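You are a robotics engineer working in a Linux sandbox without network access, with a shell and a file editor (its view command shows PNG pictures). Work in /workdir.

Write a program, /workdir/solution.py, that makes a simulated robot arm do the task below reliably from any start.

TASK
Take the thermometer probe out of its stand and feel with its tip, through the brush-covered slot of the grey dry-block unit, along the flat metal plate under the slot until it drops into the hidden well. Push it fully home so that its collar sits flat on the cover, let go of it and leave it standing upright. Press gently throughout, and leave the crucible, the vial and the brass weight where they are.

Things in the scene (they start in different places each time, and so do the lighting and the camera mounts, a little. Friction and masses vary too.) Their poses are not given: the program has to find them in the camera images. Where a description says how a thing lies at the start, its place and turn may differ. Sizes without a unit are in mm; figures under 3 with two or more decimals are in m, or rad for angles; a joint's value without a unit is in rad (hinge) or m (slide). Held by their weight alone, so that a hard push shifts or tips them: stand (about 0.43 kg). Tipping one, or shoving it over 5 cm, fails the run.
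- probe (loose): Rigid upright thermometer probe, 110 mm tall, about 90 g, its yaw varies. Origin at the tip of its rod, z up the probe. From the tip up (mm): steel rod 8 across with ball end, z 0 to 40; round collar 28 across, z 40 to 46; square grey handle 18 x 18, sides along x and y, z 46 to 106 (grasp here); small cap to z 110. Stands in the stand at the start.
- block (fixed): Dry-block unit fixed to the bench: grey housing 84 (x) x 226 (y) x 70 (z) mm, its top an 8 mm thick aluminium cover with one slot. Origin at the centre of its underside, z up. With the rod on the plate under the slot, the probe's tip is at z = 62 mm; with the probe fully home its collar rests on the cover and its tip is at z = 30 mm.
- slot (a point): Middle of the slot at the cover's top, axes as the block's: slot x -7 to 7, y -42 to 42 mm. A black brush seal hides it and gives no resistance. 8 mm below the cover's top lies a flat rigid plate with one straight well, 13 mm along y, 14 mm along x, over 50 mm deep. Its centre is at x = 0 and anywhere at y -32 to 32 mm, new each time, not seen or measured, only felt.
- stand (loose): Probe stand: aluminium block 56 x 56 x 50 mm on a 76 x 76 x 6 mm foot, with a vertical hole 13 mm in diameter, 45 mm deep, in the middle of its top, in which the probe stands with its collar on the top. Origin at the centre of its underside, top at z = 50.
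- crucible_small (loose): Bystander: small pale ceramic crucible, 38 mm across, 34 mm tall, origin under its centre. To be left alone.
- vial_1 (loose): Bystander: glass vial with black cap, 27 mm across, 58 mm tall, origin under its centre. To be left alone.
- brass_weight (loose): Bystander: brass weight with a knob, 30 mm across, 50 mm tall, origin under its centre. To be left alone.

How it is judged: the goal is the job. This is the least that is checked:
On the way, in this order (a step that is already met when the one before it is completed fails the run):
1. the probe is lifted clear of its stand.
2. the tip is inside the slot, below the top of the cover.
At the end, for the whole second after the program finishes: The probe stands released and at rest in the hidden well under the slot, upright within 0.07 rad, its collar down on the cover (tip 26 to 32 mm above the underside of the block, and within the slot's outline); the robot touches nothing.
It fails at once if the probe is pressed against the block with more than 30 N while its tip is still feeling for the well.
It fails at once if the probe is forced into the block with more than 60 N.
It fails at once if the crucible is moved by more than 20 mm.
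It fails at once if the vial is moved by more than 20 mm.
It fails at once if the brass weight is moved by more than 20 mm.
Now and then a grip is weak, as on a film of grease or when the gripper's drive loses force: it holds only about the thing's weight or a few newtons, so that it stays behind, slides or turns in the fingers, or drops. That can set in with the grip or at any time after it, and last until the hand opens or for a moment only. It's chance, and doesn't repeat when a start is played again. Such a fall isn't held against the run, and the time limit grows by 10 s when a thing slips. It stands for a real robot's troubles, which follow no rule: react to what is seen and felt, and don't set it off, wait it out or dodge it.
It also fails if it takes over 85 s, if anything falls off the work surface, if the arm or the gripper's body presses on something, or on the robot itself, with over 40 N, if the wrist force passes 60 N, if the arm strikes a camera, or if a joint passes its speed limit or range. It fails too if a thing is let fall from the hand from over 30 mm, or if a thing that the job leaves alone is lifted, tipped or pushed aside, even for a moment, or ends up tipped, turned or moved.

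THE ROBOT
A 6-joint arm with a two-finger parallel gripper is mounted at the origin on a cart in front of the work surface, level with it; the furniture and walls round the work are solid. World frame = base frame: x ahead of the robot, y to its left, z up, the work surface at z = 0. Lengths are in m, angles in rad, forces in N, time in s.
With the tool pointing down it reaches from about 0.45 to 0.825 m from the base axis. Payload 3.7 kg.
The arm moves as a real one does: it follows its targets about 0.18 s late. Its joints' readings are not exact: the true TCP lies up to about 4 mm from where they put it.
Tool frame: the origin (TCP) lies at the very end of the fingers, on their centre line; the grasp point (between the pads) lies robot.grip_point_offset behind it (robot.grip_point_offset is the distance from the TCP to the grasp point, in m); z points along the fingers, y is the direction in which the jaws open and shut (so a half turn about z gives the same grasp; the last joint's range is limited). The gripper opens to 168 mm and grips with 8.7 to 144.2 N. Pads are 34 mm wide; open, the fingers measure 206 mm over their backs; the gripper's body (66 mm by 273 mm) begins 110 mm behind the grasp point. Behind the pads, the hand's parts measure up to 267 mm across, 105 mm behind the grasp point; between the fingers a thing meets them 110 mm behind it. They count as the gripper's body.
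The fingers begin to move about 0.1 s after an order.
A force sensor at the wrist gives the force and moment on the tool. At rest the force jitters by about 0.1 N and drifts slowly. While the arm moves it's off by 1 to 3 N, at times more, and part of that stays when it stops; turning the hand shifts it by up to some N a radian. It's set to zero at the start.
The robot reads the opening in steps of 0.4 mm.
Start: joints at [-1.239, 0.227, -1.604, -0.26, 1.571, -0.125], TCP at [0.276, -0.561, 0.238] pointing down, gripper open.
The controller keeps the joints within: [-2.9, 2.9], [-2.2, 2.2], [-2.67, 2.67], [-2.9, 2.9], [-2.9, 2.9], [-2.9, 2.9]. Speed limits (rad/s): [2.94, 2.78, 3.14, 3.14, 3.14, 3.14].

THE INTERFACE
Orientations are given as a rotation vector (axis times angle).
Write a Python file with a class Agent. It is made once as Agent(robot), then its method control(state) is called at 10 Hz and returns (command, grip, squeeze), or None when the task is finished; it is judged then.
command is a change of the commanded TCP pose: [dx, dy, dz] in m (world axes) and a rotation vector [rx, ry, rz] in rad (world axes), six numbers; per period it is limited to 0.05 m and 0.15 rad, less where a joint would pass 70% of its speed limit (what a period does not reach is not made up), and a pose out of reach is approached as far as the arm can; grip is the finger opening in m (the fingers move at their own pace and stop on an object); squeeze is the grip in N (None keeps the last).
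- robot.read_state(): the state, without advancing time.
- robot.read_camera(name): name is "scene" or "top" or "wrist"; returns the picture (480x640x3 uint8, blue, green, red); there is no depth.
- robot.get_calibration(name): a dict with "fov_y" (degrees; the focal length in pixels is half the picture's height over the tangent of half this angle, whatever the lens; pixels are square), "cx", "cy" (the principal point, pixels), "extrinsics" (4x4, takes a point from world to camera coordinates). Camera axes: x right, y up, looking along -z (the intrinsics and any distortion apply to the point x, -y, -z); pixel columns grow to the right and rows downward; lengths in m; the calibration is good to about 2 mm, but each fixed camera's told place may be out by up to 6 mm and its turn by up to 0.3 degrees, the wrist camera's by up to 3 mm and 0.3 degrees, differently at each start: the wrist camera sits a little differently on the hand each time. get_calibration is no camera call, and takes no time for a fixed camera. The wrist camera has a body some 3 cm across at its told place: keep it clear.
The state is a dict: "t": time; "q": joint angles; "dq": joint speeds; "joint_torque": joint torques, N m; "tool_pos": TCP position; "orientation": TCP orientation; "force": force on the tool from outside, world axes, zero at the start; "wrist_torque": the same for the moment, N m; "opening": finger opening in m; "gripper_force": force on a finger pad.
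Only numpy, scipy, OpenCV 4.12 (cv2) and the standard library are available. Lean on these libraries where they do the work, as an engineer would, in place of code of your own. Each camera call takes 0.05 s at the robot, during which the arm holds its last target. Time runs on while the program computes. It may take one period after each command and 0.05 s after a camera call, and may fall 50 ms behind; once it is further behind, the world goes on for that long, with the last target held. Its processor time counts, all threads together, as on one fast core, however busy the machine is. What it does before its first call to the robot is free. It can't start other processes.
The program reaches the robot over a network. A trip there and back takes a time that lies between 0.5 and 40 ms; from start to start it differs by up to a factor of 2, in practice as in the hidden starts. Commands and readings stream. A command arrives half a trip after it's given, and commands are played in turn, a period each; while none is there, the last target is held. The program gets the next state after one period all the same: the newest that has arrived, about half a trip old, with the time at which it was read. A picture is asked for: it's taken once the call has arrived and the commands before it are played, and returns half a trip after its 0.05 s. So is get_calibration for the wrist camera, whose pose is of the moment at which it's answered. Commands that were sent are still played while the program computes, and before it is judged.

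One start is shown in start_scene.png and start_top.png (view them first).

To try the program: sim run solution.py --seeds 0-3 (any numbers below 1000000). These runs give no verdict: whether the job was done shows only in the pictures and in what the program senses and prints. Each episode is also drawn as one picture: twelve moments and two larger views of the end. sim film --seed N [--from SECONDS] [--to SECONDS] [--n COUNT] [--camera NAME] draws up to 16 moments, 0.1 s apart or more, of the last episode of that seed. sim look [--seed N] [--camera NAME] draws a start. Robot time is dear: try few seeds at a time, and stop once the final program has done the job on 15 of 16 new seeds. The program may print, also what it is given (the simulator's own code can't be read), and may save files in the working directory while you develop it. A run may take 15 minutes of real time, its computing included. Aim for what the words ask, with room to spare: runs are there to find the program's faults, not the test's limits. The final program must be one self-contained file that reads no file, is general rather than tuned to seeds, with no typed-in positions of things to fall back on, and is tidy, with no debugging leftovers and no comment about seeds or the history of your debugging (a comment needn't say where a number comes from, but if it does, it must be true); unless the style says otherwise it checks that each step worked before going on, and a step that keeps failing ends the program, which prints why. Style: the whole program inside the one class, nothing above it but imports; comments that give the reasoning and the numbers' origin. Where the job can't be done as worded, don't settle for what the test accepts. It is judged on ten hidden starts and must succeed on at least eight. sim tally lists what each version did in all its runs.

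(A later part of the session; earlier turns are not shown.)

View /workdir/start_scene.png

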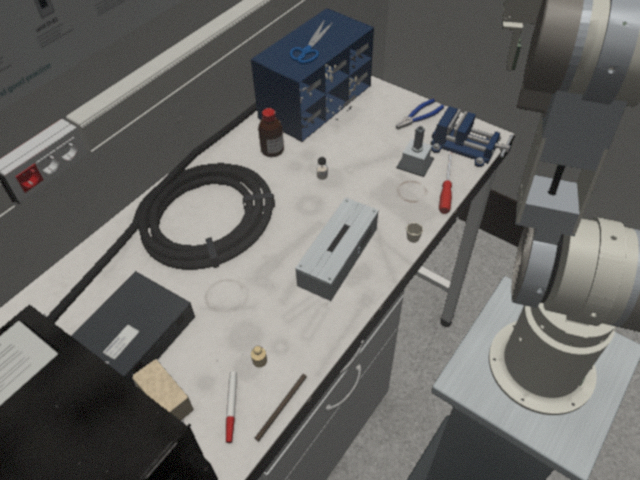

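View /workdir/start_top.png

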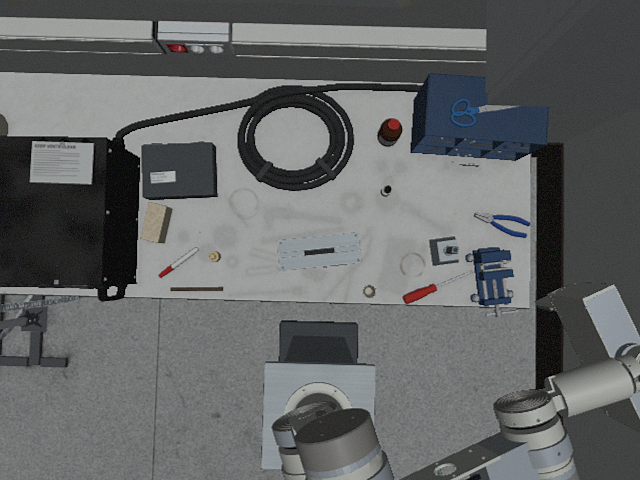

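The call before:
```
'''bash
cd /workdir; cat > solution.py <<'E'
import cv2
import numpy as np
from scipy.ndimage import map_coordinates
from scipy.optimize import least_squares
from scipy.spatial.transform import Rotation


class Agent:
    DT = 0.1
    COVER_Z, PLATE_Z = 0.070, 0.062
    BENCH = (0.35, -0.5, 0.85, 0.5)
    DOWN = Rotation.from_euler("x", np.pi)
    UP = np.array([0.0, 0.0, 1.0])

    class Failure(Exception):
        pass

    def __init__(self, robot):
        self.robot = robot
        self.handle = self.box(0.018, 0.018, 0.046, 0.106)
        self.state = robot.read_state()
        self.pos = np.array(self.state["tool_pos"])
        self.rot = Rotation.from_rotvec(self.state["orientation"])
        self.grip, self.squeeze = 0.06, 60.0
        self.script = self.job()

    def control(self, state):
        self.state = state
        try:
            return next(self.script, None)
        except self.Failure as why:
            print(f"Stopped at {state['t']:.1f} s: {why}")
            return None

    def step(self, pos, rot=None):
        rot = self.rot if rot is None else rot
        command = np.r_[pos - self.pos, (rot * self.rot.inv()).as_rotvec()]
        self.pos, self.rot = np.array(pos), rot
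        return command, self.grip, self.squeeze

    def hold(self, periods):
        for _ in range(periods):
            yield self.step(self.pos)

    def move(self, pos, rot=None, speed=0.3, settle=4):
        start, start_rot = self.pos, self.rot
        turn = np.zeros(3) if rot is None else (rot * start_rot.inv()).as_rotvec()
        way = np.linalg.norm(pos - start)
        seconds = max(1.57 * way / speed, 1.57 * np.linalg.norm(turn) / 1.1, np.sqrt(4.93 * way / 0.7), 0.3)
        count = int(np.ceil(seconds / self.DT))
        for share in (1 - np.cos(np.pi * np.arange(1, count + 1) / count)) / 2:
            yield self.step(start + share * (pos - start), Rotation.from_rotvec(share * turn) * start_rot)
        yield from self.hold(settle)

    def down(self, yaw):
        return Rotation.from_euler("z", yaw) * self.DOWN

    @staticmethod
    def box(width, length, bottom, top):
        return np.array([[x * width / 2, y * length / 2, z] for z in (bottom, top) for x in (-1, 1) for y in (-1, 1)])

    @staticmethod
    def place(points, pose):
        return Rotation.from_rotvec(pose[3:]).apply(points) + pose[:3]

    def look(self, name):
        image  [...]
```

View /workdir/m.png

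```text
seed 2: ran (40.47 s, 0.09 s of it while the program computed)
  peaks (forces smoothed over 0.04 s; joint_speed as a share of its limit): {'wrist_N': 3.09, 'joint_speed': 0.29}
  printed:
    stand 0.7785651087760925
    [ 0.5392  0.1613  0.07    0.      0.     -0.2886] [ 0.5717 -0.1553  0.05  ]
    [0.357 0.363 0.07  0.    0.    0.   ]
    (array([ 0.3568,  0.3642,  0.0666,  0.    ,  0.    , -0.0138]), np.float64(0.0))
    [0.36   0.3623 0.07   0.     0.     0.0104] 0.0
    [ 0.5626 -0.156   0.01    0.      0.     -0.1598] 0.7090909090909091
    (array([ 0.5646, -0.1558,  0.01  ,  0.    ,  0.    , -0.0814]), np.float64(0.5208333333333334))
    (array([ 0.5562, -0.1564, -0.0051,  0.    ,  0.    , -0.1918]), np.float64(0.8))
    /workdir/d/r_1799222482.pk
seed 2 drawn, picture: /workdir/pics/film_3_2.png
1 run
11.07 [ 560.11 -149.86  148.  ] [ 562.7  -155.65  148.57] [ 0.3 -0.6 -0.6] [-0.07 -0.04 -0.  ] 18.0 18 move
11.17 [ 556.97 -142.31  148.  ] [ 561.48 -153.1   148.57] [ 0.  -0.1 -1.2] [-0.09 -0.02 -0.  ] 18.0 18 move
11.27 [ 552.63 -131.87  148.  ] [ 559.   -147.72  148.27] [ 0.4 -0.1 -1.5] [-0.1  -0.01  0.01] 18.0 18 move
11.37 [ 547.14 -118.69  148.  ] [ 555.64 -139.45  148.33] [-0.2 -1.4 -1.6] [-0.09 -0.01 -0.01] 18.0 18 move
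11.47 [ 540.57 -102.91  148.  ] [ 551.21 -128.39  148.53] [ 1.  -0.7 -1.2] [-0.08 -0.02  0.  ] 18.0 18 move
11.57 [533.01 -84.74 148.  ] [ 545.65 -114.66  148.68] [ 0.7 -0.6 -1.6] [-0.08 -0.01 -0.  ] 18.0 18 move
11.67 [524.56 -64.42 148.  ] [539.03 -98.45 148.77] [ 0.5 -0.  -2.3] [-0.06 -0.01 -0.  ] 18.0 18 move
11.77 [515.3  -42.18 148.  ] [531.46 -79.99 148.87] [ 0.3  0.3 -0.2] [-0.07 -0.   -0.01] 18.0 18 move
11.87 [505.37 -18.32 148.  ] [523.02 -59.43 148.98] [ 1.1 -1.6 -0.8] [-0.07 -0.    0.  ] 18.0 18 move
11.97 [494.89   6.87 148.  ] [513.81 -37.02 149.09] [0.3 0.9 0.2] [-0.05  0.01 -0.  ] 18.0 18 move
12.07 [483.99  33.07 148.  ] [503.96 -13.04 149.2 ] [ 0.9  0.4 -1.5] [-0.04  0.02  0.01] 18.0 18 move
12.17 [472.8   59.94 148.  ] [493.83  12.18 149.49] [ 1.3  1.2 -3.5] [-0.03  0.02 -0.01] 18.0 18 move
12.27 [461.48  87.16 148.  ] [483.32  38.38 149.81] [ 1.5 -1.5 -0.7] [-0.03  0.    0.01] 18.0 18 move
12.37 [450.15 114.38 148.  ] [472.23  65.24 149.86] [-0.8  1.3 -1.7] [-0.01  0.03 -0.  ] 18.0 18 move
12.47 [438.96 141.26 148.  ] [461.    92.37 149.92] [-0.2 -1.4 -1.5] [0.01 0.03 0.01] 18.0 18 move
12.57 [428.06 167.46 148.  ] [449.77 119.41 149.96] [ 0.6  0.4 -2.2] [ 0.02  0.04 -0.  ] 18.0 18 move
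12.67 [417.58 192.65 148.  ] [438.64 146.08 149.97] [ 0.2  0.1 -0.5] [ 0.01  0.05 -0.01] 18.0 18 move
12.77 [407.65 216.51 148.  ] [427.76 172.01 149.95] [ 0.9  0.9 -0.5] [0.04 0.05 0.01] 18.0 18 move
12.87 [398.4  238.74 148.  ] [416.81 196.75 149.67] [-0.5  3.1 -0.5] [ 0.04  0.07 -0.01] 18.0 18 move
12.97 [389.94 259.07 148.  ] [406.17 219.99 149.22] [ 0.1 -0.1 -1.3] [0.04 0.05 0.  ] 18.0 18 move
13.07 [382.38 277.24 148.  ] [396.77 241.7  149.07] [ 0.   1.1 -1.5] [0.05 0.05 0.01] 18.0 18 move
13.17 [375.81 293.02 148.  ] [388.29 261.51 148.97] [ 0.6  1.1 -0.8] [ 0.07  0.06 -0.01] 18.0 18 move
13.27 [370.33 306.2  148.  ] [380.7  279.13 148.85] [ 0.2  3.1 -1.4] [ 0.05  0.06 -0.01] 18.0 18 move
13.37 [365.99 316.64 148.  ] [374.13 294.35 148.75] [ 0.1  1.1 -1.7] [0.07 0.06 0.  ] 18.0 18 move
13.47 [362.84 324.18 148.  ] [368.79 306.97 148.69] [-0.2  1.2 -0.9] [0.09 0.08 0.  ] 18.0 18 move
13.57 [360.94 328.75 148.  ] [365.16 316.71 148.69] [-0.4  1.5 -1.6] [0.09 0.07 0.01] 18.0 18 move
13.67 [360.31 330.28 148.  ] [362.65 323.44 148.47] [ 0.   0.7 -1.2] [0.08 0.06 0.01] 18.0 18 move
13.77 [360.31 330.28 148.  ] [361.2  327.29 148.32] [ 0.   1.  -1.9] [0.07 0.05 0.  ] 18.0 18 move/hold
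13.87 [360.31 330.28 148.  ] [360.76 328.85 148.43] [ 0.2  0.3 -1.6] [0.02 0.04 0.01] 18.0 18 move/hold
13.97 [360.31 330.28 148.  ] [360.79 329.31 148.63] [ 0.2  0.4 -1.2] [-0.01  0.01  0.  ] 18.0 18 move/hold
14.07 [360.31 330.28 148.  ] [360.8  329.52 148.72] [ 0.3  0.3 -1.4] [-0.01  0.02  0.01] 18.0 18 move/hold
14.25 [360.31 330.28 144.78] [360.68 329.87 148.63] [ 0.1  0.2 -1.6] [-0.02  0.07  0.  ] 18.0 18 move
14.35 [360.31 330.28 137.  ] [361.6  330.65 148.42] [ 0.1  0.3 -0.2] [ 0.   -0.01  0.  ] 18.0 18 move
14.45 [360.31 330.28 129.22] [361.72 330.83 144.13] [ 0.1  0.4 -0.1] [-0.01  0.   -0.  ] 18.0 18 move
14.55 [360.31 330.28 126.  ] [360.8  330.26 136.13] [-0.8  0.7 -2. ] [-0.01  0.02  0.  ] 18.0 18 move
14.65 [360.31 330.28 126.  ] [359.82 329.62 129.07] [-0.2  0.7 -1.9] [-0.02  0.04 -0.  ] 18.0 18 move/hold
14.75 [360.31 330.28 126.  ] [359.73 329.56 126.31] [ 0.2  0.3 -2.1] [-0.01  0.03  0.01] 18.0 18 move/hold
14.85 [360.31 330.28 126.  ] [360.34 329.97 126.57] [-0.1  0.5 -1.4] [-0.01  0.01 -0.01] 18.0 18 move/hold
14.95 [360.31 330.28 126.  ] [360.55 330.1  126.72] [-0.1  0.5 -1.2] [-0.01  0.02  0.  ] 18.0 18 move/hold
15.05 [360.31 330.28 126.  ] [360.51 330.08 126.65] [-0.1  0.5 -1.2] [-0.01  0.02 -0.01] 18.0 18 move/hold
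15.15 [360.31 330.28 126.  ] [360.46 330.09 126.61] [-0.3  0.6 -1. ] [-0.01  0.02 -0.  ] 18.0 18 move/hold
15.33 [360.31 330.28 125.85] [360.41 330.1  126.58] [-0.4  0.6 -1.1] [-0.02  0.02 -0.02] 18.0 18 
15.43 [360.31 330.28 125.7 ] [360.43 330.11 126.58] [-0.2  0.5 -1. ] [-0.03  0.03  0.  ] 18.0 18 
15.53 [360.31 330.28 125.55] [360.46 330.13 126.59] [-0.4  0.5 -1. ] [-0.02  0.03  0.  ] 18.0 18 
15.63 [360.31 330.28 125.4 ] [360.51 330.16 126.6 ] [-0.4  0.8 -0.9] [-0.03  0.03 -0.01] 18.0 18 
15.73 [360.31 330.28 125.25] [360.53 330.17 126.49] [-0.1  0.5 -0.7] [-0.03  0.02 -0.01] 18.0 18 
15.83 [360.31 330.28 125.1 ] [360.45 330.13 126.16] [-0.3  0.8 -1. ] [-0.02  0.02  0.  ] 18.0 18 
15.93 [360.31 330.28 124.95] [360.4  330.09 125.84] [-0.2  1.  -0.8] [-0.03  0.02 -0.01] 18.0 18 
16.03 [360.31 330.28 124.8 ] [360.38 330.08 125.63] [-0.4  0.6 -0.7] [-0.03  0.02 -0.02] 18.0 18 
16.13 [360.31 330.28 124.65] [360.38 330.08 125.47] [-0.4  0.7 -0.9] [-0.02  0.03 -0.  ] 18.0 18 
16.23 [360.31 330.28 124.5 ] [360.38 330.08 125.31] [ 0.   0.5 -0.7] [-0.02  0.03  0.  ] 18.0 18 
16.33 [360.31 330.28 124.35] [360.37 330.07 125.15] [-0.   0.7 -0.8] [-0.02  0.01 -0.  ] 18.0 18 
16.43 [360.31 330.28 124.2 ] [360.38 330.07 125.  ] [ 0.   0.5 -1. ] [-0.02  0.03  0.01] 18.0 18 
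16.53 [360.31 330.28 124.05] [360.37 330.07 124.85] [ 0.1  0.6 -1. ] [-0.03  0.01 -0.  ] 18.0 18 
16.63 [360.31 330.28 123.9 ] [360.37 330.07 124.69] [-0.2  0.8 -0.9] [-0.02  0.03 -0.01] 18.0 18 
16.73 [360.31 330.28 123.75] [360.37 330.07 124.54] [ 0.   0.4 -1. ] [-0.03  0.03  0.01] 18.0 18 
16.83 [360.31 330.28 123.6 ] [360.37 330.07 124.4 ] [ 0.1  0.4 -1.1] [-0.02  0.01 -0.01] 18.0 18 
16.93 [360.31 330.28 123.45] [360.36 330.1  124.24] [-0.3  0.2 -0.9] [-0.02  0.03 -0.01] 18.0 18 
17.03 [360.31 330.28 123.3 ] [360.34 330.11 124.09] [ 0.1  0.1 -1.6] [-0.01  0.03  0.01] 18.0 18 
17.13 [360.31 330.28 123.15] [360.35 330.11 123.94] [-0.1  0.3 -1.4] [-0.01  0.04 -0.  ] 18.0 18 
17.23 [360.31 330.28 123.  ] [360.34 330.11 123.79] [-0.1  0.5 -1.4] [-0.02  0.02 -0.  ] 18.0 18 
17.33 [360.31 330.28 122.85] [360.34 330.11 123.64] [-0.2  0.6 -1.3] [-0.02  0.03 -0.01] 18.0 18 
17.43 [360.31 330.28 122.7 ] [360.34 330.12 123.5 ] [-0.2  0.3 -1.4] [-0.01  0.01 -0.  ] 18.0 18 
17.53 [360.31 330.28 122.55] [360.34 330.12 123.35] [ 0.1  0.4 -1.6] [-0.02  0.02  0.  ] 18.0 18 
17.63 [360.31 330.28 122.4 ] [360.34 330.12 123.19] [-0.   0.2 -1.4] [-0.01  0.03 -0.  ] 18.0 18 
17.73 [360.31 330.28 122.25] [360.34 330.11 123.04] [-0.   0.3 -1.4] [-0.01  0.03  0.01] 18.0 18 
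17.83 [360.31 330.28 122.1 ] [360.34 330.12 122.89] [-0.   0.5 -1.3] [-0.01  0.02  0.  ] 18.0 18 
17.93 [360.31 330.28 121.95] [360.34 330.11 122.74] [-0.2  0.3 -1.2] [-0.01  0.02  0.  ] 18.0 18 
18.03 [360.31 330.28 121.8 ] [360.34 330.12 122.59] [-0.1  0.2 -1.1] [-0.    0.03  0.  ] 18.0 18 
18.13 [360.31 330.28 121.65] [360.34 330.11 122.44] [ 0.   0.5 -1.2] [-0.02  0.02 -0.  ] 18.0 18 
18.23 [360.31 330.28 121.5 ] [360.34 330.12 122.29] [ 0.2  0.5 -0.9] [-0.01  0.02 -0.  ] 18.0 18 
18.33 [360.31 330.28 121.35] [360.34 330.12 122.14] [ 0.1  0.7 -1. ] [-0.02  0.03 -0.  ] 18.0 18 
18.43 [360.31 330.28 121.2 ] [360.34 330.11 121.99] [ 0.   0.7 -0.7] [-0.02  0.02  0.  ] 18.0 18 
18.53 [360.31 330.28 121.05] [360.34 330.11 121.84] [-0.   0.7 -1.2] [-0.03  0.02 -0.  ] 18.0 18 
18.63 [360.31 330.28 120.9 ] [360.34 330.11 121.69] [-0.   0.7 -1.1] [-0.01  0.01  0.  ] 18.0 18 
18.73 [360.31 330.28 120.75] [360.34 330.11 121.54] [ 0.1  0.7 -1.1] [-0.02  0.03 -0.  ] 18.0 18 
18.83 [360.31 330.28 120.6 ] [360.34 330.11 121.39] [ 0.1  0.7 -0.9] [-0.01  0.03 -0.01] 18.0 18 
18.93 [360.31 330.28 120.45] [360.34 330.11 121.24] [ 0.   0.7 -0.9] [-0.02  0.02 -0.01] 18.0 18 
19.03 [360.31 330.28 120.3 ] [360.34 330.11 121.09] [-0.2  0.9 -1. ] [-0.02  0.02  0.01] 18.0 18 
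19.13 [360.31 330.28 120.15] [360.34 330.11 120.95] [-0.1  0.8 -1.2] [-0.01  0.02 -0.01] 18.0 18 
19.23 [360.31 330.28 120.  ] [360.34 330.11 120.8 ] [-0.   0.7 -1.1] [-0.01  0.02 -0.  ] 18.0 18 
19.33 [360.31 330.28 119.85] [360.34 330.11 120.64] [-0.   0.8 -1.1] [-0.01  0.03  0.  ] 18.0 18 
19.43 [360.31 330.28 119.7 ] [360.34 330.12 120.5 ] [-0.   0.8 -1.2] [-0.02  0.01 -0.  ] 18.0 18 
19.53 [360.31 330.28 119.55] [360.34 330.11 120.34] [ 0.2  0.8 -1.3] [-0.02  0.02 -0.  ] 18.0 18 
19.63 [360.31 330.28 119.4 ] [360.34 330.11 120.19] [-0.1  0.6 -1.1] [-0.01  0.03  0.  ] 18.0 18 
19.73 [360.31 330.28 119.25] [360.34 330.11 120.04] [-0.2  0.5 -1.1] [-0.01  0.02  0.  ] 18.0 18 
19.83 [360.31 330.28 119.1 ] [360.34 330.11 119.89] [-0.1  0.6 -1.2] [-0.01  0.02  0.01] 18.0 18 
19.93 [360.31 330.28 118.95] [360.34 330.11 119.74] [ 0.   0.5 -1.4] [-0.03  0.02 -0.  ] 18.0 18 
20.03 [360.31 330.28 118.8 ] [360.34 330.12 119.6 ] [-0.   0.7 -1.2] [-0.01  0.02 -0.01] 18.0 18 
20.13 [360.31 330.28 118.65] [360.34 330.11 119.44] [-0.1  0.7 -1.5] [-0.01  0.02  0.  ] 18.0 18 
20.23 [360.31 330.28 118.5 ] [360.34 330.11 119.29] [ 0.1  0.9 -1.6] [-0.02  0.02 -0.  ] 18.0 18 
20.33 [360.31 330.28 118.35] [360.34 330.11 119.14] [-0.   0.5 -1.4] [ 0.    0.02 -0.  ] 18.0 18 
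20.43 [360.31 330.28 118.2 ] [360.36 330.09 118.99] [-0.2  0.5 -1.4] [-0.02  0.01  0.  ] 18.0 18 
20.53 [360.31 330.28 118.05] [360.39 330.06 118.85] [ 0.   0.5 -1.6] [-0.02  0.03  0.01] 18.0 18 
20.63 [360.31 330.28 117.9 ] [360.39 330.06 118.69] [-0.2  0.7 -1.3] [-0.02  0.01 -0.  ] 18.0 18 
20.73 [360.31 330.28 117.75] [360.39 330.06 118.54] [-0.2  0.4 -1.7] [-0.01  0.03  0.  ] 18.0 18 
20.83 [360.31 330.28 117.6 ] [360.39 330.06 118.39] [-0.1  0.4 -1.5] [-0.    0.02 -0.01] 18.0 18 
20.93 [360.31 330.28 117.45] [360.39 330.06 118.24] [ 0.1  0.6 -1.4] [-0.01  0.02 -0.01] 18.0 18 
21.03 [360.31 330.28 117.3 ] [360.39 330.06 118.09] [ 0.1  0.8 -1.5] [-0.03  0.01 -0.  ] 18.0 18 
21.13 [360.31 330.28 117.15] [360.39 330.06 117.95] [-0.1  0.6 -1.4] [-0.01  0.03  0.  ] 18.0 18 
21.23 [360.31 330.28 117.  ] [360.39 330.06 117.79] [-0.3  0.9 -1.4] [-0.01  0.03 -0.01] 18.0 18 
21.33 [360.31 330.28 116.85] [360.39 330.06 117.65] [-0.2  0.8 -1.1] [-0.01  0.01 -0.  ] 18.0 18 
21.43 [360.31 330.28 116.7 ] [360.39 330.06 117.49] [ 0.1  0.7 -1.5] [-0.01  0.02  0.  ] 18.0 18 
21.53 [360.31 330.28 116.55] [360.39 330.06 117.34] [ 0.   0.7 -1.3] [-0.01  0.02 -0.  ] 18.0 18 
21.63 [360.31 330.28 116.4 ] [360.39 330.06 117.2 ] [-0.1  0.5 -1.3] [-0.02  0.03 -0.01] 18.0 18 
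21.73 [360.31 330.28 116.25] [360.39 330.06 117.04] [ 0.   0.6 -1.1] [-0.01  0.02 -0.  ] 18.0 18 
21.83 [360.31 330.28 116.1 ] [360.39 330.06 116.89] [ 0.3  0.2 -1.4] [0.   0.03 0.  ] 18.0 18 
21.93 [360.31 330.28 115.95] [360.39 330.06 116.74] [ 0.1  0.1 -1.2] [-0.02  0.02  0.  ] 18.0 18 
22.03 [360.31 330.28 115.8 ] [360.39 330.06 116.59] [ 0.2  0.1 -1.2] [-0.01  0.02 -0.  ] 18.0 18 
22.13 [360.31 330.28 115.65] [360.39 330.06 116.45] [ 0.2  0.1 -1. ] [ 0.    0.03 -0.  ] 18.0 18 
22.23 [360.31 330.28 115.5 ] [360.39 330.06 116.29] [ 0.2  0.3 -1.2] [-0.01  0.03  0.01] 18.0 18 
22.33 [360.31 330.28 115.35] [360.39 330.06 116.14] [ 0.3  0.3 -1.1] [-0.01  0.03  0.  ] 18.0 18 
22.43 [360.31 330.28 115.2 ] [360.39 330.06 116.  ] [ 0.1  0.1 -1.1] [-0.02  0.03  0.01] 18.0 18 
22.53 [360.31 330.28 115.05] [360.39 330.06 115.84] [ 0.1 -0.  -1.3] [-0.    0.03  0.  ] 18.0 18 
22.63 [360.31 330.28 114.9 ] [360.39 330.06 115.69] [-0.1  0.1 -1.2] [-0.01  0.02  0.01] 18.0 18 
22.73 [360.31 330.28 114.75] [360.39 330.06 115.54] [-0.1  0.2 -1. ] [-0.02  0.01 -0.01] 18.0 18 
22.83 [360.31 330.28 114.6 ] [360.39 330.06 115.39] [-0.3  0.2 -1.3] [-0.02  0.02  0.01] 18.0 18 
22.93 [360.31 330.28 114.45] [360.39 330.06 115.24] [ 0.   0.  -1.1] [-0.02  0.02  0.01] 18.0 18 
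23.03 [360.31 330.28 114.3 ] [360.39 330.06 115.09] [ 0.   0.1 -1. ] [-0.02  0.03  0.  ] 18.0 18 
23.13 [360.31 330.28 114.15] [360.39 330.06 114.94] [-0.3  0.1 -0.7] [-0.02  0.02 -0.  ] 18.0 18 
23.23 [360.31 330.28 114.  ] [360.39 330.06 114.79] [ 0.   0.3 -0.8] [-0.02  0.02 -0.  ] 18.0 18 
23.33 [360.31 330.28 113.85] [360.39 330.06 114.64] [-0.1  0.4 -0.7] [-0.02  0.02 -0.  ] 18.0 18 
23.43 [360.31 330.28 113.7 ] [360.39 330.06 114.49] [-0.1  0.3 -0.9] [-0.03  0.01 -0.  ] 18.0 18 
23.53 [360.31 330.28 113.55] [360.39 330.06 114.34] [-0.1  0.2 -0.8] [-0.03  0.02 -0.01] 18.0 18 
23.63 [360.31 330.28 113.4 ] [360.39 330.06 114.2 ] [-0.3  0.2 -0.7] [-0.02  0.01  0.  ] 18.0 18 
23.73 [360.31 330.28 113.25] [360.39 330.06 114.05] [-0.1  0.4 -0.7] [-0.03  0.03 -0.01] 18.0 18 
23.83 [360.31 330.28 113.1 ] [360.39 330.06 113.9 ] [-0.2  0.2 -0.6] [-0.03  0.01 -0.01] 18.0 18 
23.93 [360.31 330.28 112.95] [360.39 330.06 113.74] [-0.4  0.1 -0.7] [-0.03  0.02 -0.  ] 18.0 18 
24.03 [360.31 330.28 112.8 ] [360.39 330.06 113.59] [-0.2  0.5 -0.7] [-0.03  0.03 -0.  ] 18.0 18 
24.13 [360.31 330.28 112.65] [360.39 330.06 113.44] [-0.   0.4 -0.5] [-0.02  0.02 -0.  ] 18.0 18 
24.23 [360.31 330.28 112.5 ] [360.39 330.06 113.3 ] [ 0.2  0.4 -0.5] [-0.03  0.02  0.  ] 18.0 18 
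24.33 [360.31 330.28 112.35] [360.39 330.06 113.15] [-0.   0.3 -0.5] [-0.02  0.02 -0.01] 18.0 18 
24.43 [360.31 330.28 112.2 ] [360.39 330.06 112.99] [-0.   0.3 -0.7] [-0.02  0.03  0.01] 18.0 18 
24.53 [360.31 330.28 112.05] [360.39 330.06 112.84] [-0.   0.3 -0.6] [-0.02  0.02  0.  ] 18.0 18 
24.63 [360.31 330.28 111.9 ] [360.39 330.06 112.69] [ 0.   0.3 -0.7] [-0.02  0.03  0.01] 18.0 18 
24.73 [360.31 330.28 111.75] [360.39 330.06 112.54] [ 0. -0. -1.] [-0.03  0.02 -0.  ] 18.0 18 
24.83 [360.31 330.28 111.6 ] [360.39 330.06 112.4 ] [ 0.   0.3 -0.7] [-0.01  0.03 -0.  ] 18.0 18 
24.93 [360.31 330.28 111.45] [360.39 330.06 112.24] [-0.   0.2 -0.7] [-0.02  0.02 -0.  ] 18.0 18 
25.03 [360.31 330.28 111.3 ] [360.39 330.06 112.09] [ 0.1  0.1 -0.9] [-0.03  0.03 -0.01] 18.0 18 
25.13 [360.31 330.28 111.15] [360.39 330.06 111.95] [ 0.2  0.1 -0.7] [-0.01  0.02  0.01] 18.0 18 
25.23 [360.31 330.28 111.  ] [360.39 330.06 111.79] [ 0.2  0.2 -1. ] [-0.02  0.03 -0.  ] 18.0 18 
25.33 [360.31 330.28 110.85] [360.39 330.06 111.64] [ 0.2  0.1 -1.2] [-0.01  0.01 -0.01] 18.0 18 
25.43 [360.31 330.28 110.7 ] [360.39 330.06 111.49] [-0.2  0.2 -1.1] [-0.02  0.02  0.  ] 18.0 18 
25.53 [360.31 330.28 110.55] [360.39 330.06 111.34] [-0.2  0.1 -0.9] [-0.01  0.01  0.01] 18.0 18 
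25.63 [360.31 330.28 110.4 ] [360.39 330.06 111.19] [-0.   0.2 -0.9] [-0.02  0.03  0.  ] 18.0 18 
25.73 [360.31 330.28 110.25] [360.39 330.06 111.04] [-0.2  0.3 -1.1] [-0.01  0.03  0.  ] 18.0 18 
25.83 [360.31 330.28 110.1 ] [360.39 330.06 110.9 ] [ 0.   0.2 -1.1] [-0.03  0.01 -0.02] 18.0 18 
25.93 [360.31 330.28 109.95] [360.39 330.06 110.75] [ 0.2  0.1 -1. ] [-0.01  0.01  0.  ] 18.0 18 
26.03 [360.31 330.28 109.9 ] [360.39 330.06 110.59] [ 0.3  0.3 -0.9] [-0.02  0.02 -0.  ] 18.0 18 
26.13 [360.31 330.28 109.85] [360.38 330.05 110.47] [ 0.2  0.3 -1. ] [-0.02  0.02  0.01] 18.0 18 
26.23 [360.31 330.28 109.8 ] [360.38 330.06 110.41] [ 0.2 -0.  -0.8] [-0.02  0.02  0.01] 18.0 18 
26.33 [360.31 330.28 109.75] [360.39 330.06 110.37] [-0.   0.2 -0.9] [-0.02  0.02 -0.  ] 18.0 18 
26.43 [360.31 330.28 109.7 ] [360.39 330.06 110.33] [ 0.1  0.  -1. ] [-0.02  0.03  0.  ] 18.0 18 
26.53 [360.31 330.28 109.65] [360.39 330.06 110.27] [ 0.1  0.1 -1.1] [-0.02  0.02  0.01] 18.0 18 
26.63 [360.31 330.28 109.6 ] [360.39 330.06 110.22] [-0.  -0.2 -1. ] [-0.02  0.02 -0.01] 18.0 18 
26.73 [360.31 330.28 109.55] [360.39 330.06 110.17] [ 0.  -0.3 -1.1] [-0.    0.01 -0.  ] 18.0 18 
26.83 [360.31 330.28 109.5 ] [360.39 330.06 110.12] [ 0.1 -0.2 -1. ] [-0.02  0.03 -0.  ] 18.0 18 
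26.93 [360.3  331.03 109.5 ] [360.38 330.08 110.07] [-0.1 -0.3 -1. ] [-0.02  0.01 -0.02] 18.0 18 move
27.03 [360.28 332.53 109.5 ] [360.12 330.23 109.79] [-0.2 -0.1 -1. ] [-0.02 -0.01 -0.02] 18.0 18 move
27.13 [360.28 333.28 109.5 ] [359.65 330.84 109.3 ] [-0.2  0.  -1.8] [-0.03  0.04 -0.  ] 18.0 18 move
27.23 [360.28 333.28 109.5 ] [359.82 332.04 109.46] [ 0.2  0.1 -1.5] [0.01 0.02 0.01] 18.0 18 move/hold
27.33 [360.28 333.28 109.5 ] [360.01 332.75 109.64] [-0.4  0.3 -1.2] [ 0.01  0.02 -0.01] 18.0 18 move/hold
27.43 [360.28 333.28 109.5 ] [360.16 332.96 109.82] [-0.5  0.1 -0.9] [-0.01  0.03 -0.  ] 18.0 18 move/hold
27.53 [360.28 333.28 109.5 ] [360.27 333.03 109.94] [-0.3 -0.2 -1.2] [-0.02  0.03 -0.  ] 18.0 18 move/hold
27.72 [360.28 333.28 108.5 ] [360.35 333.09 110.02] [-0.1  0.2 -0.8] [-0.    0.02 -0.01] 18.0 18 
27.82 [360.28 333.28 107.5 ] [360.53 333.21 109.9 ] [-0.1 -0.  -1.1] [-0.02  0.03 -0.01] 18.0 18 
27.92 [360.28 333.28 106.5 ] [361.02 333.53 109.56] [-0.2  0.3 -0.9] [-0.    0.01  0.  ] 18.0 18 
28.02 [360.28 333.28 105.5 ] [360.89 333.45 108.39] [ 0.3  0.5 -1.3] [-0.01  0.03  0.02] 18.0 18 
28.12 [360.28 333.28 104.5 ] [360.57 333.23 107.03] [-0.1  0.3 -1.2] [-0.02  0.02 -0.  ] 18.0 18 
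28.22 [360.28 333.28 103.5 ] [360.46 333.16 105.93] [ 0.  -0.  -0.9] [-0.02  0.02  0.  ] 18.0 18 
28.32 [360.28 333.28 102.5 ] [360.42 333.14 104.91] [-0.2  0.1 -1. ] [-0.01  0.03 -0.01] 18.0 18 
28.42 [360.28 333.28 101.5 ] [360.39 333.12 103.9 ] [-0.   0.3 -0.9] [-0.01  0.03 -0.  ] 18.0 18 
28.52 [360.28 333.28 100.5 ] [360.37 333.1  102.88] [ 0.5  0.3 -1.2] [-0.01  0.02 -0.  ] 18.0 18 
28.62 [360.28 333.28  99.5 ] [360.36 333.09 101.86] [ 0.4  0.3 -1.3] [-0.02  0.03  0.01] 18.0 18 
28.72 [360.28 333.28  98.5 ] [360.35 333.09 100.86] [ 0.9 -0.2 -1.1] [-0.01  0.03  0.01] 18.0 18 
28.82 [360.28 333.28  97.5 ] [360.35 333.09  99.85] [ 0.5  0.4 -0.7] [-0.03  0.03 -0.  ] 18.0 18 
28.92 [360.28 333.28  96.5 ] [360.35 333.09  98.85] [-0.   0.6 -1.1] [-0.02  0.03 -0.01] 18.0 18 
29.02 [360.28 333.28  95.5 ] [360.35 333.08  97.85] [-0.1  0.5 -1.4] [-0.02  0.01 -0.  ] 18.0 18 
29.12 [360.28 333.28  94.5 ] [360.35 333.08  96.85] [ 0.3  0.1 -1.3] [-0.02  0.02  0.  ] 18.0 18 
29.22 [360.28 333.28  94.3 ] [360.32 333.07  95.85] [ 0.  -0.3 -0.8] [-0.02  0.02  0.  ] 18.0 18 
29.32 [360.28 333.28  94.1 ] [360.25 333.02  95.07] [-0.2  0.2 -1.6] [-0.01  0.02 -0.01] 18.0 18 
29.42 [360.28 333.28  93.9 ] [360.29 333.05  94.79] [-0.3  0.3 -1.1] [-0.02  0.02 -0.01] 18.0 18 
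29.52 [360.28 333.28  93.7 ] [360.37 333.11  94.68] [-0.4  0.3 -1. ] [-0.01  0.02 -0.02] 18.0 18 
29.62 [360.28 333.28  93.5 ] [360.39 333.11  94.5 ] [-0.2  0.3 -1.1] [-0.02  0.02 -0.01] 18.0 18 
29.72 [360.28 333.28  93.3 ] [360.37 333.1   94.26] [-0.5  0.5 -1. ] [-0.01  0.02 -0.01] 18.0 18 
29.82 [360.28 333.28  93.1 ] [360.35 333.09  94.02] [-0.4  0.3 -0.9] [-0.02  0.03 -0.01] 18.0 18 
29.92 [360.28 333.28  92.9 ] [360.34 333.09  93.8 ] [-0.6  0.1 -1.4] [-0.01  0.01 -0.01] 18.0 18 
30.02 [360.28 333.28  92.7 ] [360.34 333.08  93.6 ] [-0.8 -0.  -1. ] [-0.01  0.03 -0.01] 18.0 18 
30.12 [360.28 333.28  92.5 ] [360.34 333.08  93.4 ] [-0.3  0.1 -1.1] [-0.02  0.02 -0.01] 18.0 18 
30.22 [360.28 333.28  92.3 ] [360.34 333.08  93.19] [-0.4  0.5 -1.1] [-0.01  0.02 -0.  ] 18.0 18 
30.32 [360.28 333.28  92.1 ] [360.34 333.08  92.99] [-0.1  0.3 -1.2] [-0.01  0.02 -0.  ] 18.0 18 
30.42 [360.28 333.28  91.9 ] [360.34 333.08  92.79] [-0.2  0.4 -1. ] [-0.02  0.02 -0.  ] 18.0 18 
30.52 [360.28 333.28  91.7 ] [360.34 333.08  92.59] [-0.3  0.4 -1. ] [-0.01  0.02 -0.01] 18.0 18 
30.62 [360.28 333.28  91.5 ] [360.34 333.08  92.39] [-0.5  0.3 -1.2] [-0.01  0.02 -0.  ] 18.0 18 
30.72 [360.28 333.28  91.3 ] [360.34 333.08  92.19] [-0.5  0.1 -1.1] [-0.03  0.02 -0.  ] 18.0 18 
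30.82 [360.28 333.28  91.1 ] [360.34 333.08  91.99] [-0.1  0.2 -1. ] [-0.03  0.01  0.  ] 18.0 18 
30.92 [360.28 333.28  90.9 ] [360.34 333.08  91.79] [-0.   0.1 -1.2] [-0.01  0.02  0.  ] 18.0 18 
31.02 [360.28 333.28  90.7 ] [360.34 333.08  91.59] [ 0.   0.  -1.1] [-0.01  0.02 -0.01] 18.0 18 
31.12 [360.28 333.28  90.5 ] [360.33 333.08  91.39] [ 0.1  0.1 -1.1] [-0.02  0.03 -0.01] 18.0 18 
31.22 [360.28 333.28  90.3 ] [360.34 333.08  91.19] [-0.2  0.2 -1.2] [-0.    0.02  0.  ] 18.0 18 
31.32 [360.28 333.28  90.1 ] [360.34 333.08  90.99] [ 0.  -0.  -1.1] [-0.01  0.03  0.  ] 18.0 18 
31.42 [360.28 333.28  89.9 ] [360.34 333.08  90.79] [-0.1  0.4 -1.1] [-0.02  0.02 -0.  ] 18.0 18 
31.52 [360.28 333.28  89.7 ] [360.34 333.08  90.59] [ 0.3  0.3 -1.3] [-0.01  0.02  0.  ] 18.0 18 
31.62 [360.28 333.28  89.5 ] [360.33 333.08  90.39] [ 0.   0.5 -1.2] [-0.02  0.03  0.  ] 18.0 18 
31.72 [360.28 333.28  89.3 ] [360.34 333.08  90.19] [ 0.1  0.6 -1.2] [-0.01  0.03 -0.01] 18.0 18 
31.82 [360.28 333.28  89.1 ] [360.33 333.08  89.99] [ 0.3  0.5 -1.2] [ 0.    0.03 -0.  ] 18.0 18 
31.92 [360.28 333.28  88.9 ] [360.34 333.08  89.79] [ 0.1  0.7 -1.3] [-0.03  0.03  0.  ] 18.0 18 
32.02 [360.28 333.28  88.7 ] [360.34 333.08  89.59] [-0.4  0.7 -1.2] [-0.02  0.03 -0.  ] 18.0 18 
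32.12 [360.28 333.28  88.5 ] [360.34 333.08  89.39] [-0.3  0.6 -1.6] [-0.02  0.02 -0.01] 18.0 18 
32.22 [360.28 333.28  88.3 ] [360.34 333.08  89.19] [-0.   0.7 -1.3] [-0.    0.01  0.  ] 18.0 18 
32.32 [360.28 333.28  88.1 ] [360.34 333.08  88.99] [ 0.   0.8 -1.4] [-0.01  0.04 -0.  ] 18.0 18 
32.42 [360.28 333.28  87.9 ] [360.34 333.08  88.79] [-0.1  0.5 -1.2] [-0.02  0.02 -0.01] 18.0 18 
32.52 [360.28 333.28  87.7 ] [360.34 333.08  88.59] [-0.2  0.5 -1.2] [-0.02  0.01 -0.01] 18.0 18 
32.62 [360.28 333.28  87.5 ] [360.34 333.08  88.39] [-0.4  0.3 -1.1] [-0.01  0.02 -0.02] 18.0 18 
32.72 [360.28 333.28  87.3 ] [360.34 333.08  88.19] [-0.4  0.5 -1.2] [-0.01  0.03 -0.01] 18.0 18 
32.82 [360.28 333.28  87.1 ] [360.34 333.08  87.99] [-0.3  0.3 -1.2] [-0.02  0.02 -0.01] 18.0 18 
32.92 [360.28 333.28  86.9 ] [360.34 333.08  87.79] [-0.6  0.4 -1. ] [-0.01  0.02  0.01] 18.0 18 
33.02 [360.28 333.28  86.7 ] [360.34 333.08  87.59] [-0.4  0.5 -1. ] [-0.01  0.02 -0.01] 18.0 18 
33.12 [360.28 333.28  86.5 ] [360.33 333.08  87.39] [-0.4  0.5 -1.1] [-0.02  0.01 -0.01] 18.0 18 
33.22 [360.28 333.28  86.3 ] [360.33 333.08  87.19] [-0.4  0.3 -1.2] [-0.02  0.02 -0.01] 18.0 18 
33.32 [360.28 333.28  86.1 ] [360.34 333.08  86.99] [-0.4  0.6 -1.2] [-0.02  0.02 -0.02] 18.0 18 
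33.42 [360.28 333.28  85.9 ] [360.34 333.08  86.79] [-0.2  0.2 -1.1] [-0.02  0.02 -0.01] 18.0 18 
33.52 [360.28 333.28  85.7 ] [360.34 333.08  86.59] [-0.3  0.4 -1.1] [-0.02  0.02 -0.  ] 18.0 18 
33.62 [360.28 333.28  85.5 ] [360.34 333.08  86.39] [-0.5  0.5 -1. ] [-0.01  0.02  0.  ] 18.0 18 
33.72 [360.28 333.28  85.3 ] [360.33 333.08  86.19] [-0.4  0.3 -0.9] [-0.02  0.01  0.  ] 18.0 18 
33.82 [360.28 333.28  85.1 ] [360.33 333.08  85.99] [-0.3  0.4 -1.1] [-0.03  0.01  0.01] 18.0 18 
33.92 [360.28 333.28  84.9 ] [360.33 333.08  85.79] [-0.4  0.1 -1.2] [-0.02  0.02 -0.01] 18.0 18 
34.02 [360.28 333.28  84.7 ] [360.34 333.08  85.59] [-0.1  0.  -1. ] [-0.01  0.02 -0.01] 18.0 18 
34.12 [360.28 333.28  84.5 ] [360.34 333.08  85.39] [ 0.1  0.3 -1. ] [-0.    0.02  0.  ] 18.0 18 
34.22 [360.28 333.28  84.3 ] [360.33 333.07  85.19] [ 0.2  0.4 -1.3] [-0.02  0.03  0.01] 18.0 18 
34.32 [360.28 333.28  84.1 ] [360.34 333.08  84.99] [ 0.2  0.2 -1.1] [-0.01  0.02 -0.  ] 18.0 18 
34.42 [360.28 333.28  83.9 ] [360.34 333.08  84.79] [-0.2  0.6 -1.3] [-0.01  0.03 -0.01] 18.0 18 
34.52 [360.28 333.28  83.7 ] [360.34 333.08  84.59] [ 0.4  0.2 -1.4] [-0.01  0.02  0.01] 18.0 18 
34.62 [360.28 333.28  83.5 ] [360.33 333.08  84.39] [-0.1  0.4 -1.4] [-0.02  0.02 -0.01] 18.0 18 
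34.72 [360.28 333.28  83.3 ] [360.34 333.08  84.19] [-0.1  0.2 -1.6] [-0.01  0.03 -0.01] 18.0 18 
34.82 [360.28 333.28  83.1 ] [360.33 333.08  83.99] [-0.1  0.2 -1.4] [-0.01  0.01 -0.  ] 18.0 18 
34.92 [360.28 333.28  82.9 ] [360.33 333.08  83.79] [-0.2  0.2 -1.5] [-0.02  0.02  0.  ] 18.0 18 
35.02 [360.28 333.28  82.7 ] [360.33 333.08  83.59] [-0.5  0.2 -1.5] [-0.01  0.02  0.  ] 18.0 18 
35.12 [360.28 333.28  82.5 ] [360.33 333.08  83.39] [-0.4  0.2 -1.3] [-0.01  0.02 -0.01] 18.0 18 
35.22 [360.28 333.28  82.3 ] [360.33 333.08  83.19] [ 0.1  0.  -1.2] [-0.01  0.02  0.  ] 18.0 18 
35.32 [360.28 333.28  82.1 ] [360.33 333.08  82.99] [ 0.2  0.3 -1.2] [-0.01  0.02  0.  ] 18.0 18 
35.42 [360.28 333.28  81.9 ] [360.33 333.08  82.79] [-0.2  0.2 -1.4] [-0.01  0.01  0.01] 18.0 18 
35.52 [360.28 333.28  81.7 ] [360.34 333.08  82.59] [-0.1  0.2 -1.2] [-0.01  0.03 -0.  ] 18.0 18 
35.62 [360.28 333.28  81.5 ] [360.33 333.08  82.39] [ 0.3  0.2 -1.6] [-0.01  0.02  0.02] 18.0 18 
35.72 [360.28 333.28  81.3 ] [360.3  333.11  82.19] [ 0.3  0.1 -1.5] [-0.    0.03  0.01] 18.0 18 
35.82 [360.28 333.28  81.1 ] [360.29 333.12  81.99] [ 0.3  0.4 -1.1] [-0.02  0.03  0.02] 18.0 18 
35.92 [360.28 333.28  80.9 ] [360.3  333.12  81.79] [ 0.4  0.5 -1.4] [-0.01  0.01  0.01] 18.0 18 
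36.02 [360.28 333.28  80.7 ] [360.29 333.12  81.59] [ 0.4  0.6 -1.2] [-0.01  0.03  0.01] 18.0 18 
36.12 [360.28 333.28  80.5 ] [360.3  333.12  81.39] [ 0.1  0.7 -1.2] [-0.02  0.03  0.01] 18.0 18 
36.22 [360.28 333.28  80.3 ] [360.3  333.12  81.19] [ 0.2  0.5 -1.4] [-0.02  0.02 -0.  ] 18.0 18 
36.32 [360.28 333.28  80.1 ] [360.3  333.12  80.99] [-0.   0.8 -1.2] [-0.01  0.03  0.01] 18.0 18 
36.42 [360.28 333.28  79.9 ] [360.3  333.12  80.79] [-0.4  0.4 -1.2] [-0.01  0.02 -0.01] 18.0 18 
36.52 [360.28 333.28  79.9 ] [360.29 333.11  80.59] [-0.4  0.4 -1.3] [-0.02  0.03  0.  ] 18.0 18 hold
36.62 [360.28 333.28  79.9 ] [360.27 333.1   80.44] [-0.4  0.3 -1.2] [-0.02  0.02 -0.  ] 18.0 18 hold
36.72 [360.28 333.28  79.9 ] [360.29 333.11  80.43] [-0.2  0.3 -1.2] [-0.01  0.03  0.  ] 18.0 18 hold
36.82 [360.28 333.28  79.9 ] [360.3  333.12  80.44] [-0.2  0.4 -1.2] [-0.02  0.02 -0.  ] 18.0 18 hold
36.92 [360.28 333.28  79.9 ] [360.31 333.12  80.44] [-0.1  0.3 -1.2] [-0.02  0.02  0.  ] 18.0 18 hold
37.10 [360.28 333.28  79.9 ] [360.31 333.12  80.45] [-0.2  0.2 -1.1] [-0.02  0.02  0.  ] 18.0 18 hold
37.20 [360.28 333.28  79.9 ] [360.37 333.17  80.5 ] [-0.1  0.3 -0.1] [-0.01  0.01 -0.  ] 25.4 0 hold
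37.30 [360.28 333.28  79.9 ] [360.37 333.17  80.5 ] [-0.1  0.1  0. ] [-0.01  0.02  0.01] 40.0 0 hold
37.40 [360.28 333.28  79.9 ] [360.37 333.17  80.51] [-0.1  0.5 -0. ] [-0.02  0.01  0.  ] 55.0 0 hold
37.50 [360.28 333.28  79.9 ] [360.37 333.17  80.51] [ 0.   0.2 -0. ] [-0.01  0.03 -0.  ] 59.5 0 hold
37.60 [360.28 333.28  79.9 ] [360.37 333.17  80.5 ] [ 0.1  0.3 -0.1] [-0.01  0.01 -0.  ] 59.8 0 hold
37.70 [360.28 333.28  79.9 ] [360.37 333.17  80.5 ] [-0.   0.2 -0. ] [-0.01  0.02  0.  ] 59.8 0 hold
37.80 [360.28 333.28  79.9 ] [360.37 333.17  80.5 ] [-0.1  0.2  0.2] [-0.02  0.02 -0.  ] 59.8 0 hold
37.98 [360.28 333.28  82.57] [360.37 333.17  80.5 ] [0.1 0.4 0.4] [-0.    0.01 -0.  ] 59.8 0 move
38.08 [360.28 333.28  90.15] [359.34 332.48  80.26] [ 0.1  0.1 -0.7] [-0.01  0.02  0.01] 59.8 0 move
38.18 [360.28 333.28 101.51] [358.64 332.01  83.62] [ 0.2  0.6 -2. ] [-0.02  0.03 -0.01] 59.8 0 move
38.28 [360.28 333.28 114.9 ] [359.34 332.48  92.61] [-1.4 -0.8 -1.6] [ 0.01 -0.01 -0.  ] 59.8 0 move
38.38 [360.28 333.28 128.3 ] [359.92 332.87 104.53] [0.2 0.6 0. ] [-0.01  0.01 -0.01] 59.8 0 move
38.48 [360.28 333.28 139.65] [360.37 333.17 117.79] [ 0.  1. -2.] [-0.01  0.02 -0.01] 59.8 0 move
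38.58 [360.28 333.28 147.24] [360.78 333.44 130.72] [0.3 1.  0.8] [-0.01  0.02 -0.01] 59.8 0 move
38.68 [360.28 333.28 149.9 ] [361.06 333.62 141.34] [-0.4  0.9  0.2] [-0.02  0.03 -0.01] 59.8 0 move
38.78 [360.28 333.28 149.9 ] [361.12 333.67 147.87] [0.2 0.8 0.2] [-0.02  0.02 -0.  ] 59.8 0 move/hold
38.88 [360.28 333.28 149.9 ] [360.65 333.36 149.71] [-0.4  0.5  0.5] [-0.03  0.02  0.01] 59.8 0 move/hold
38.98 [360.28 333.28 149.9 ] [360.05 332.96 149.43] [ 0.1  0.5 -0.3] [-0.02  0.03 -0.  ] 59.8 0 move/hold
39.08 [360.28 333.28 149.9 ] [359.94 332.88 149.42] [ 0.   0.8 -0.3] [-0.01  0.02  0.  ] 59.8 0 move/hold
```

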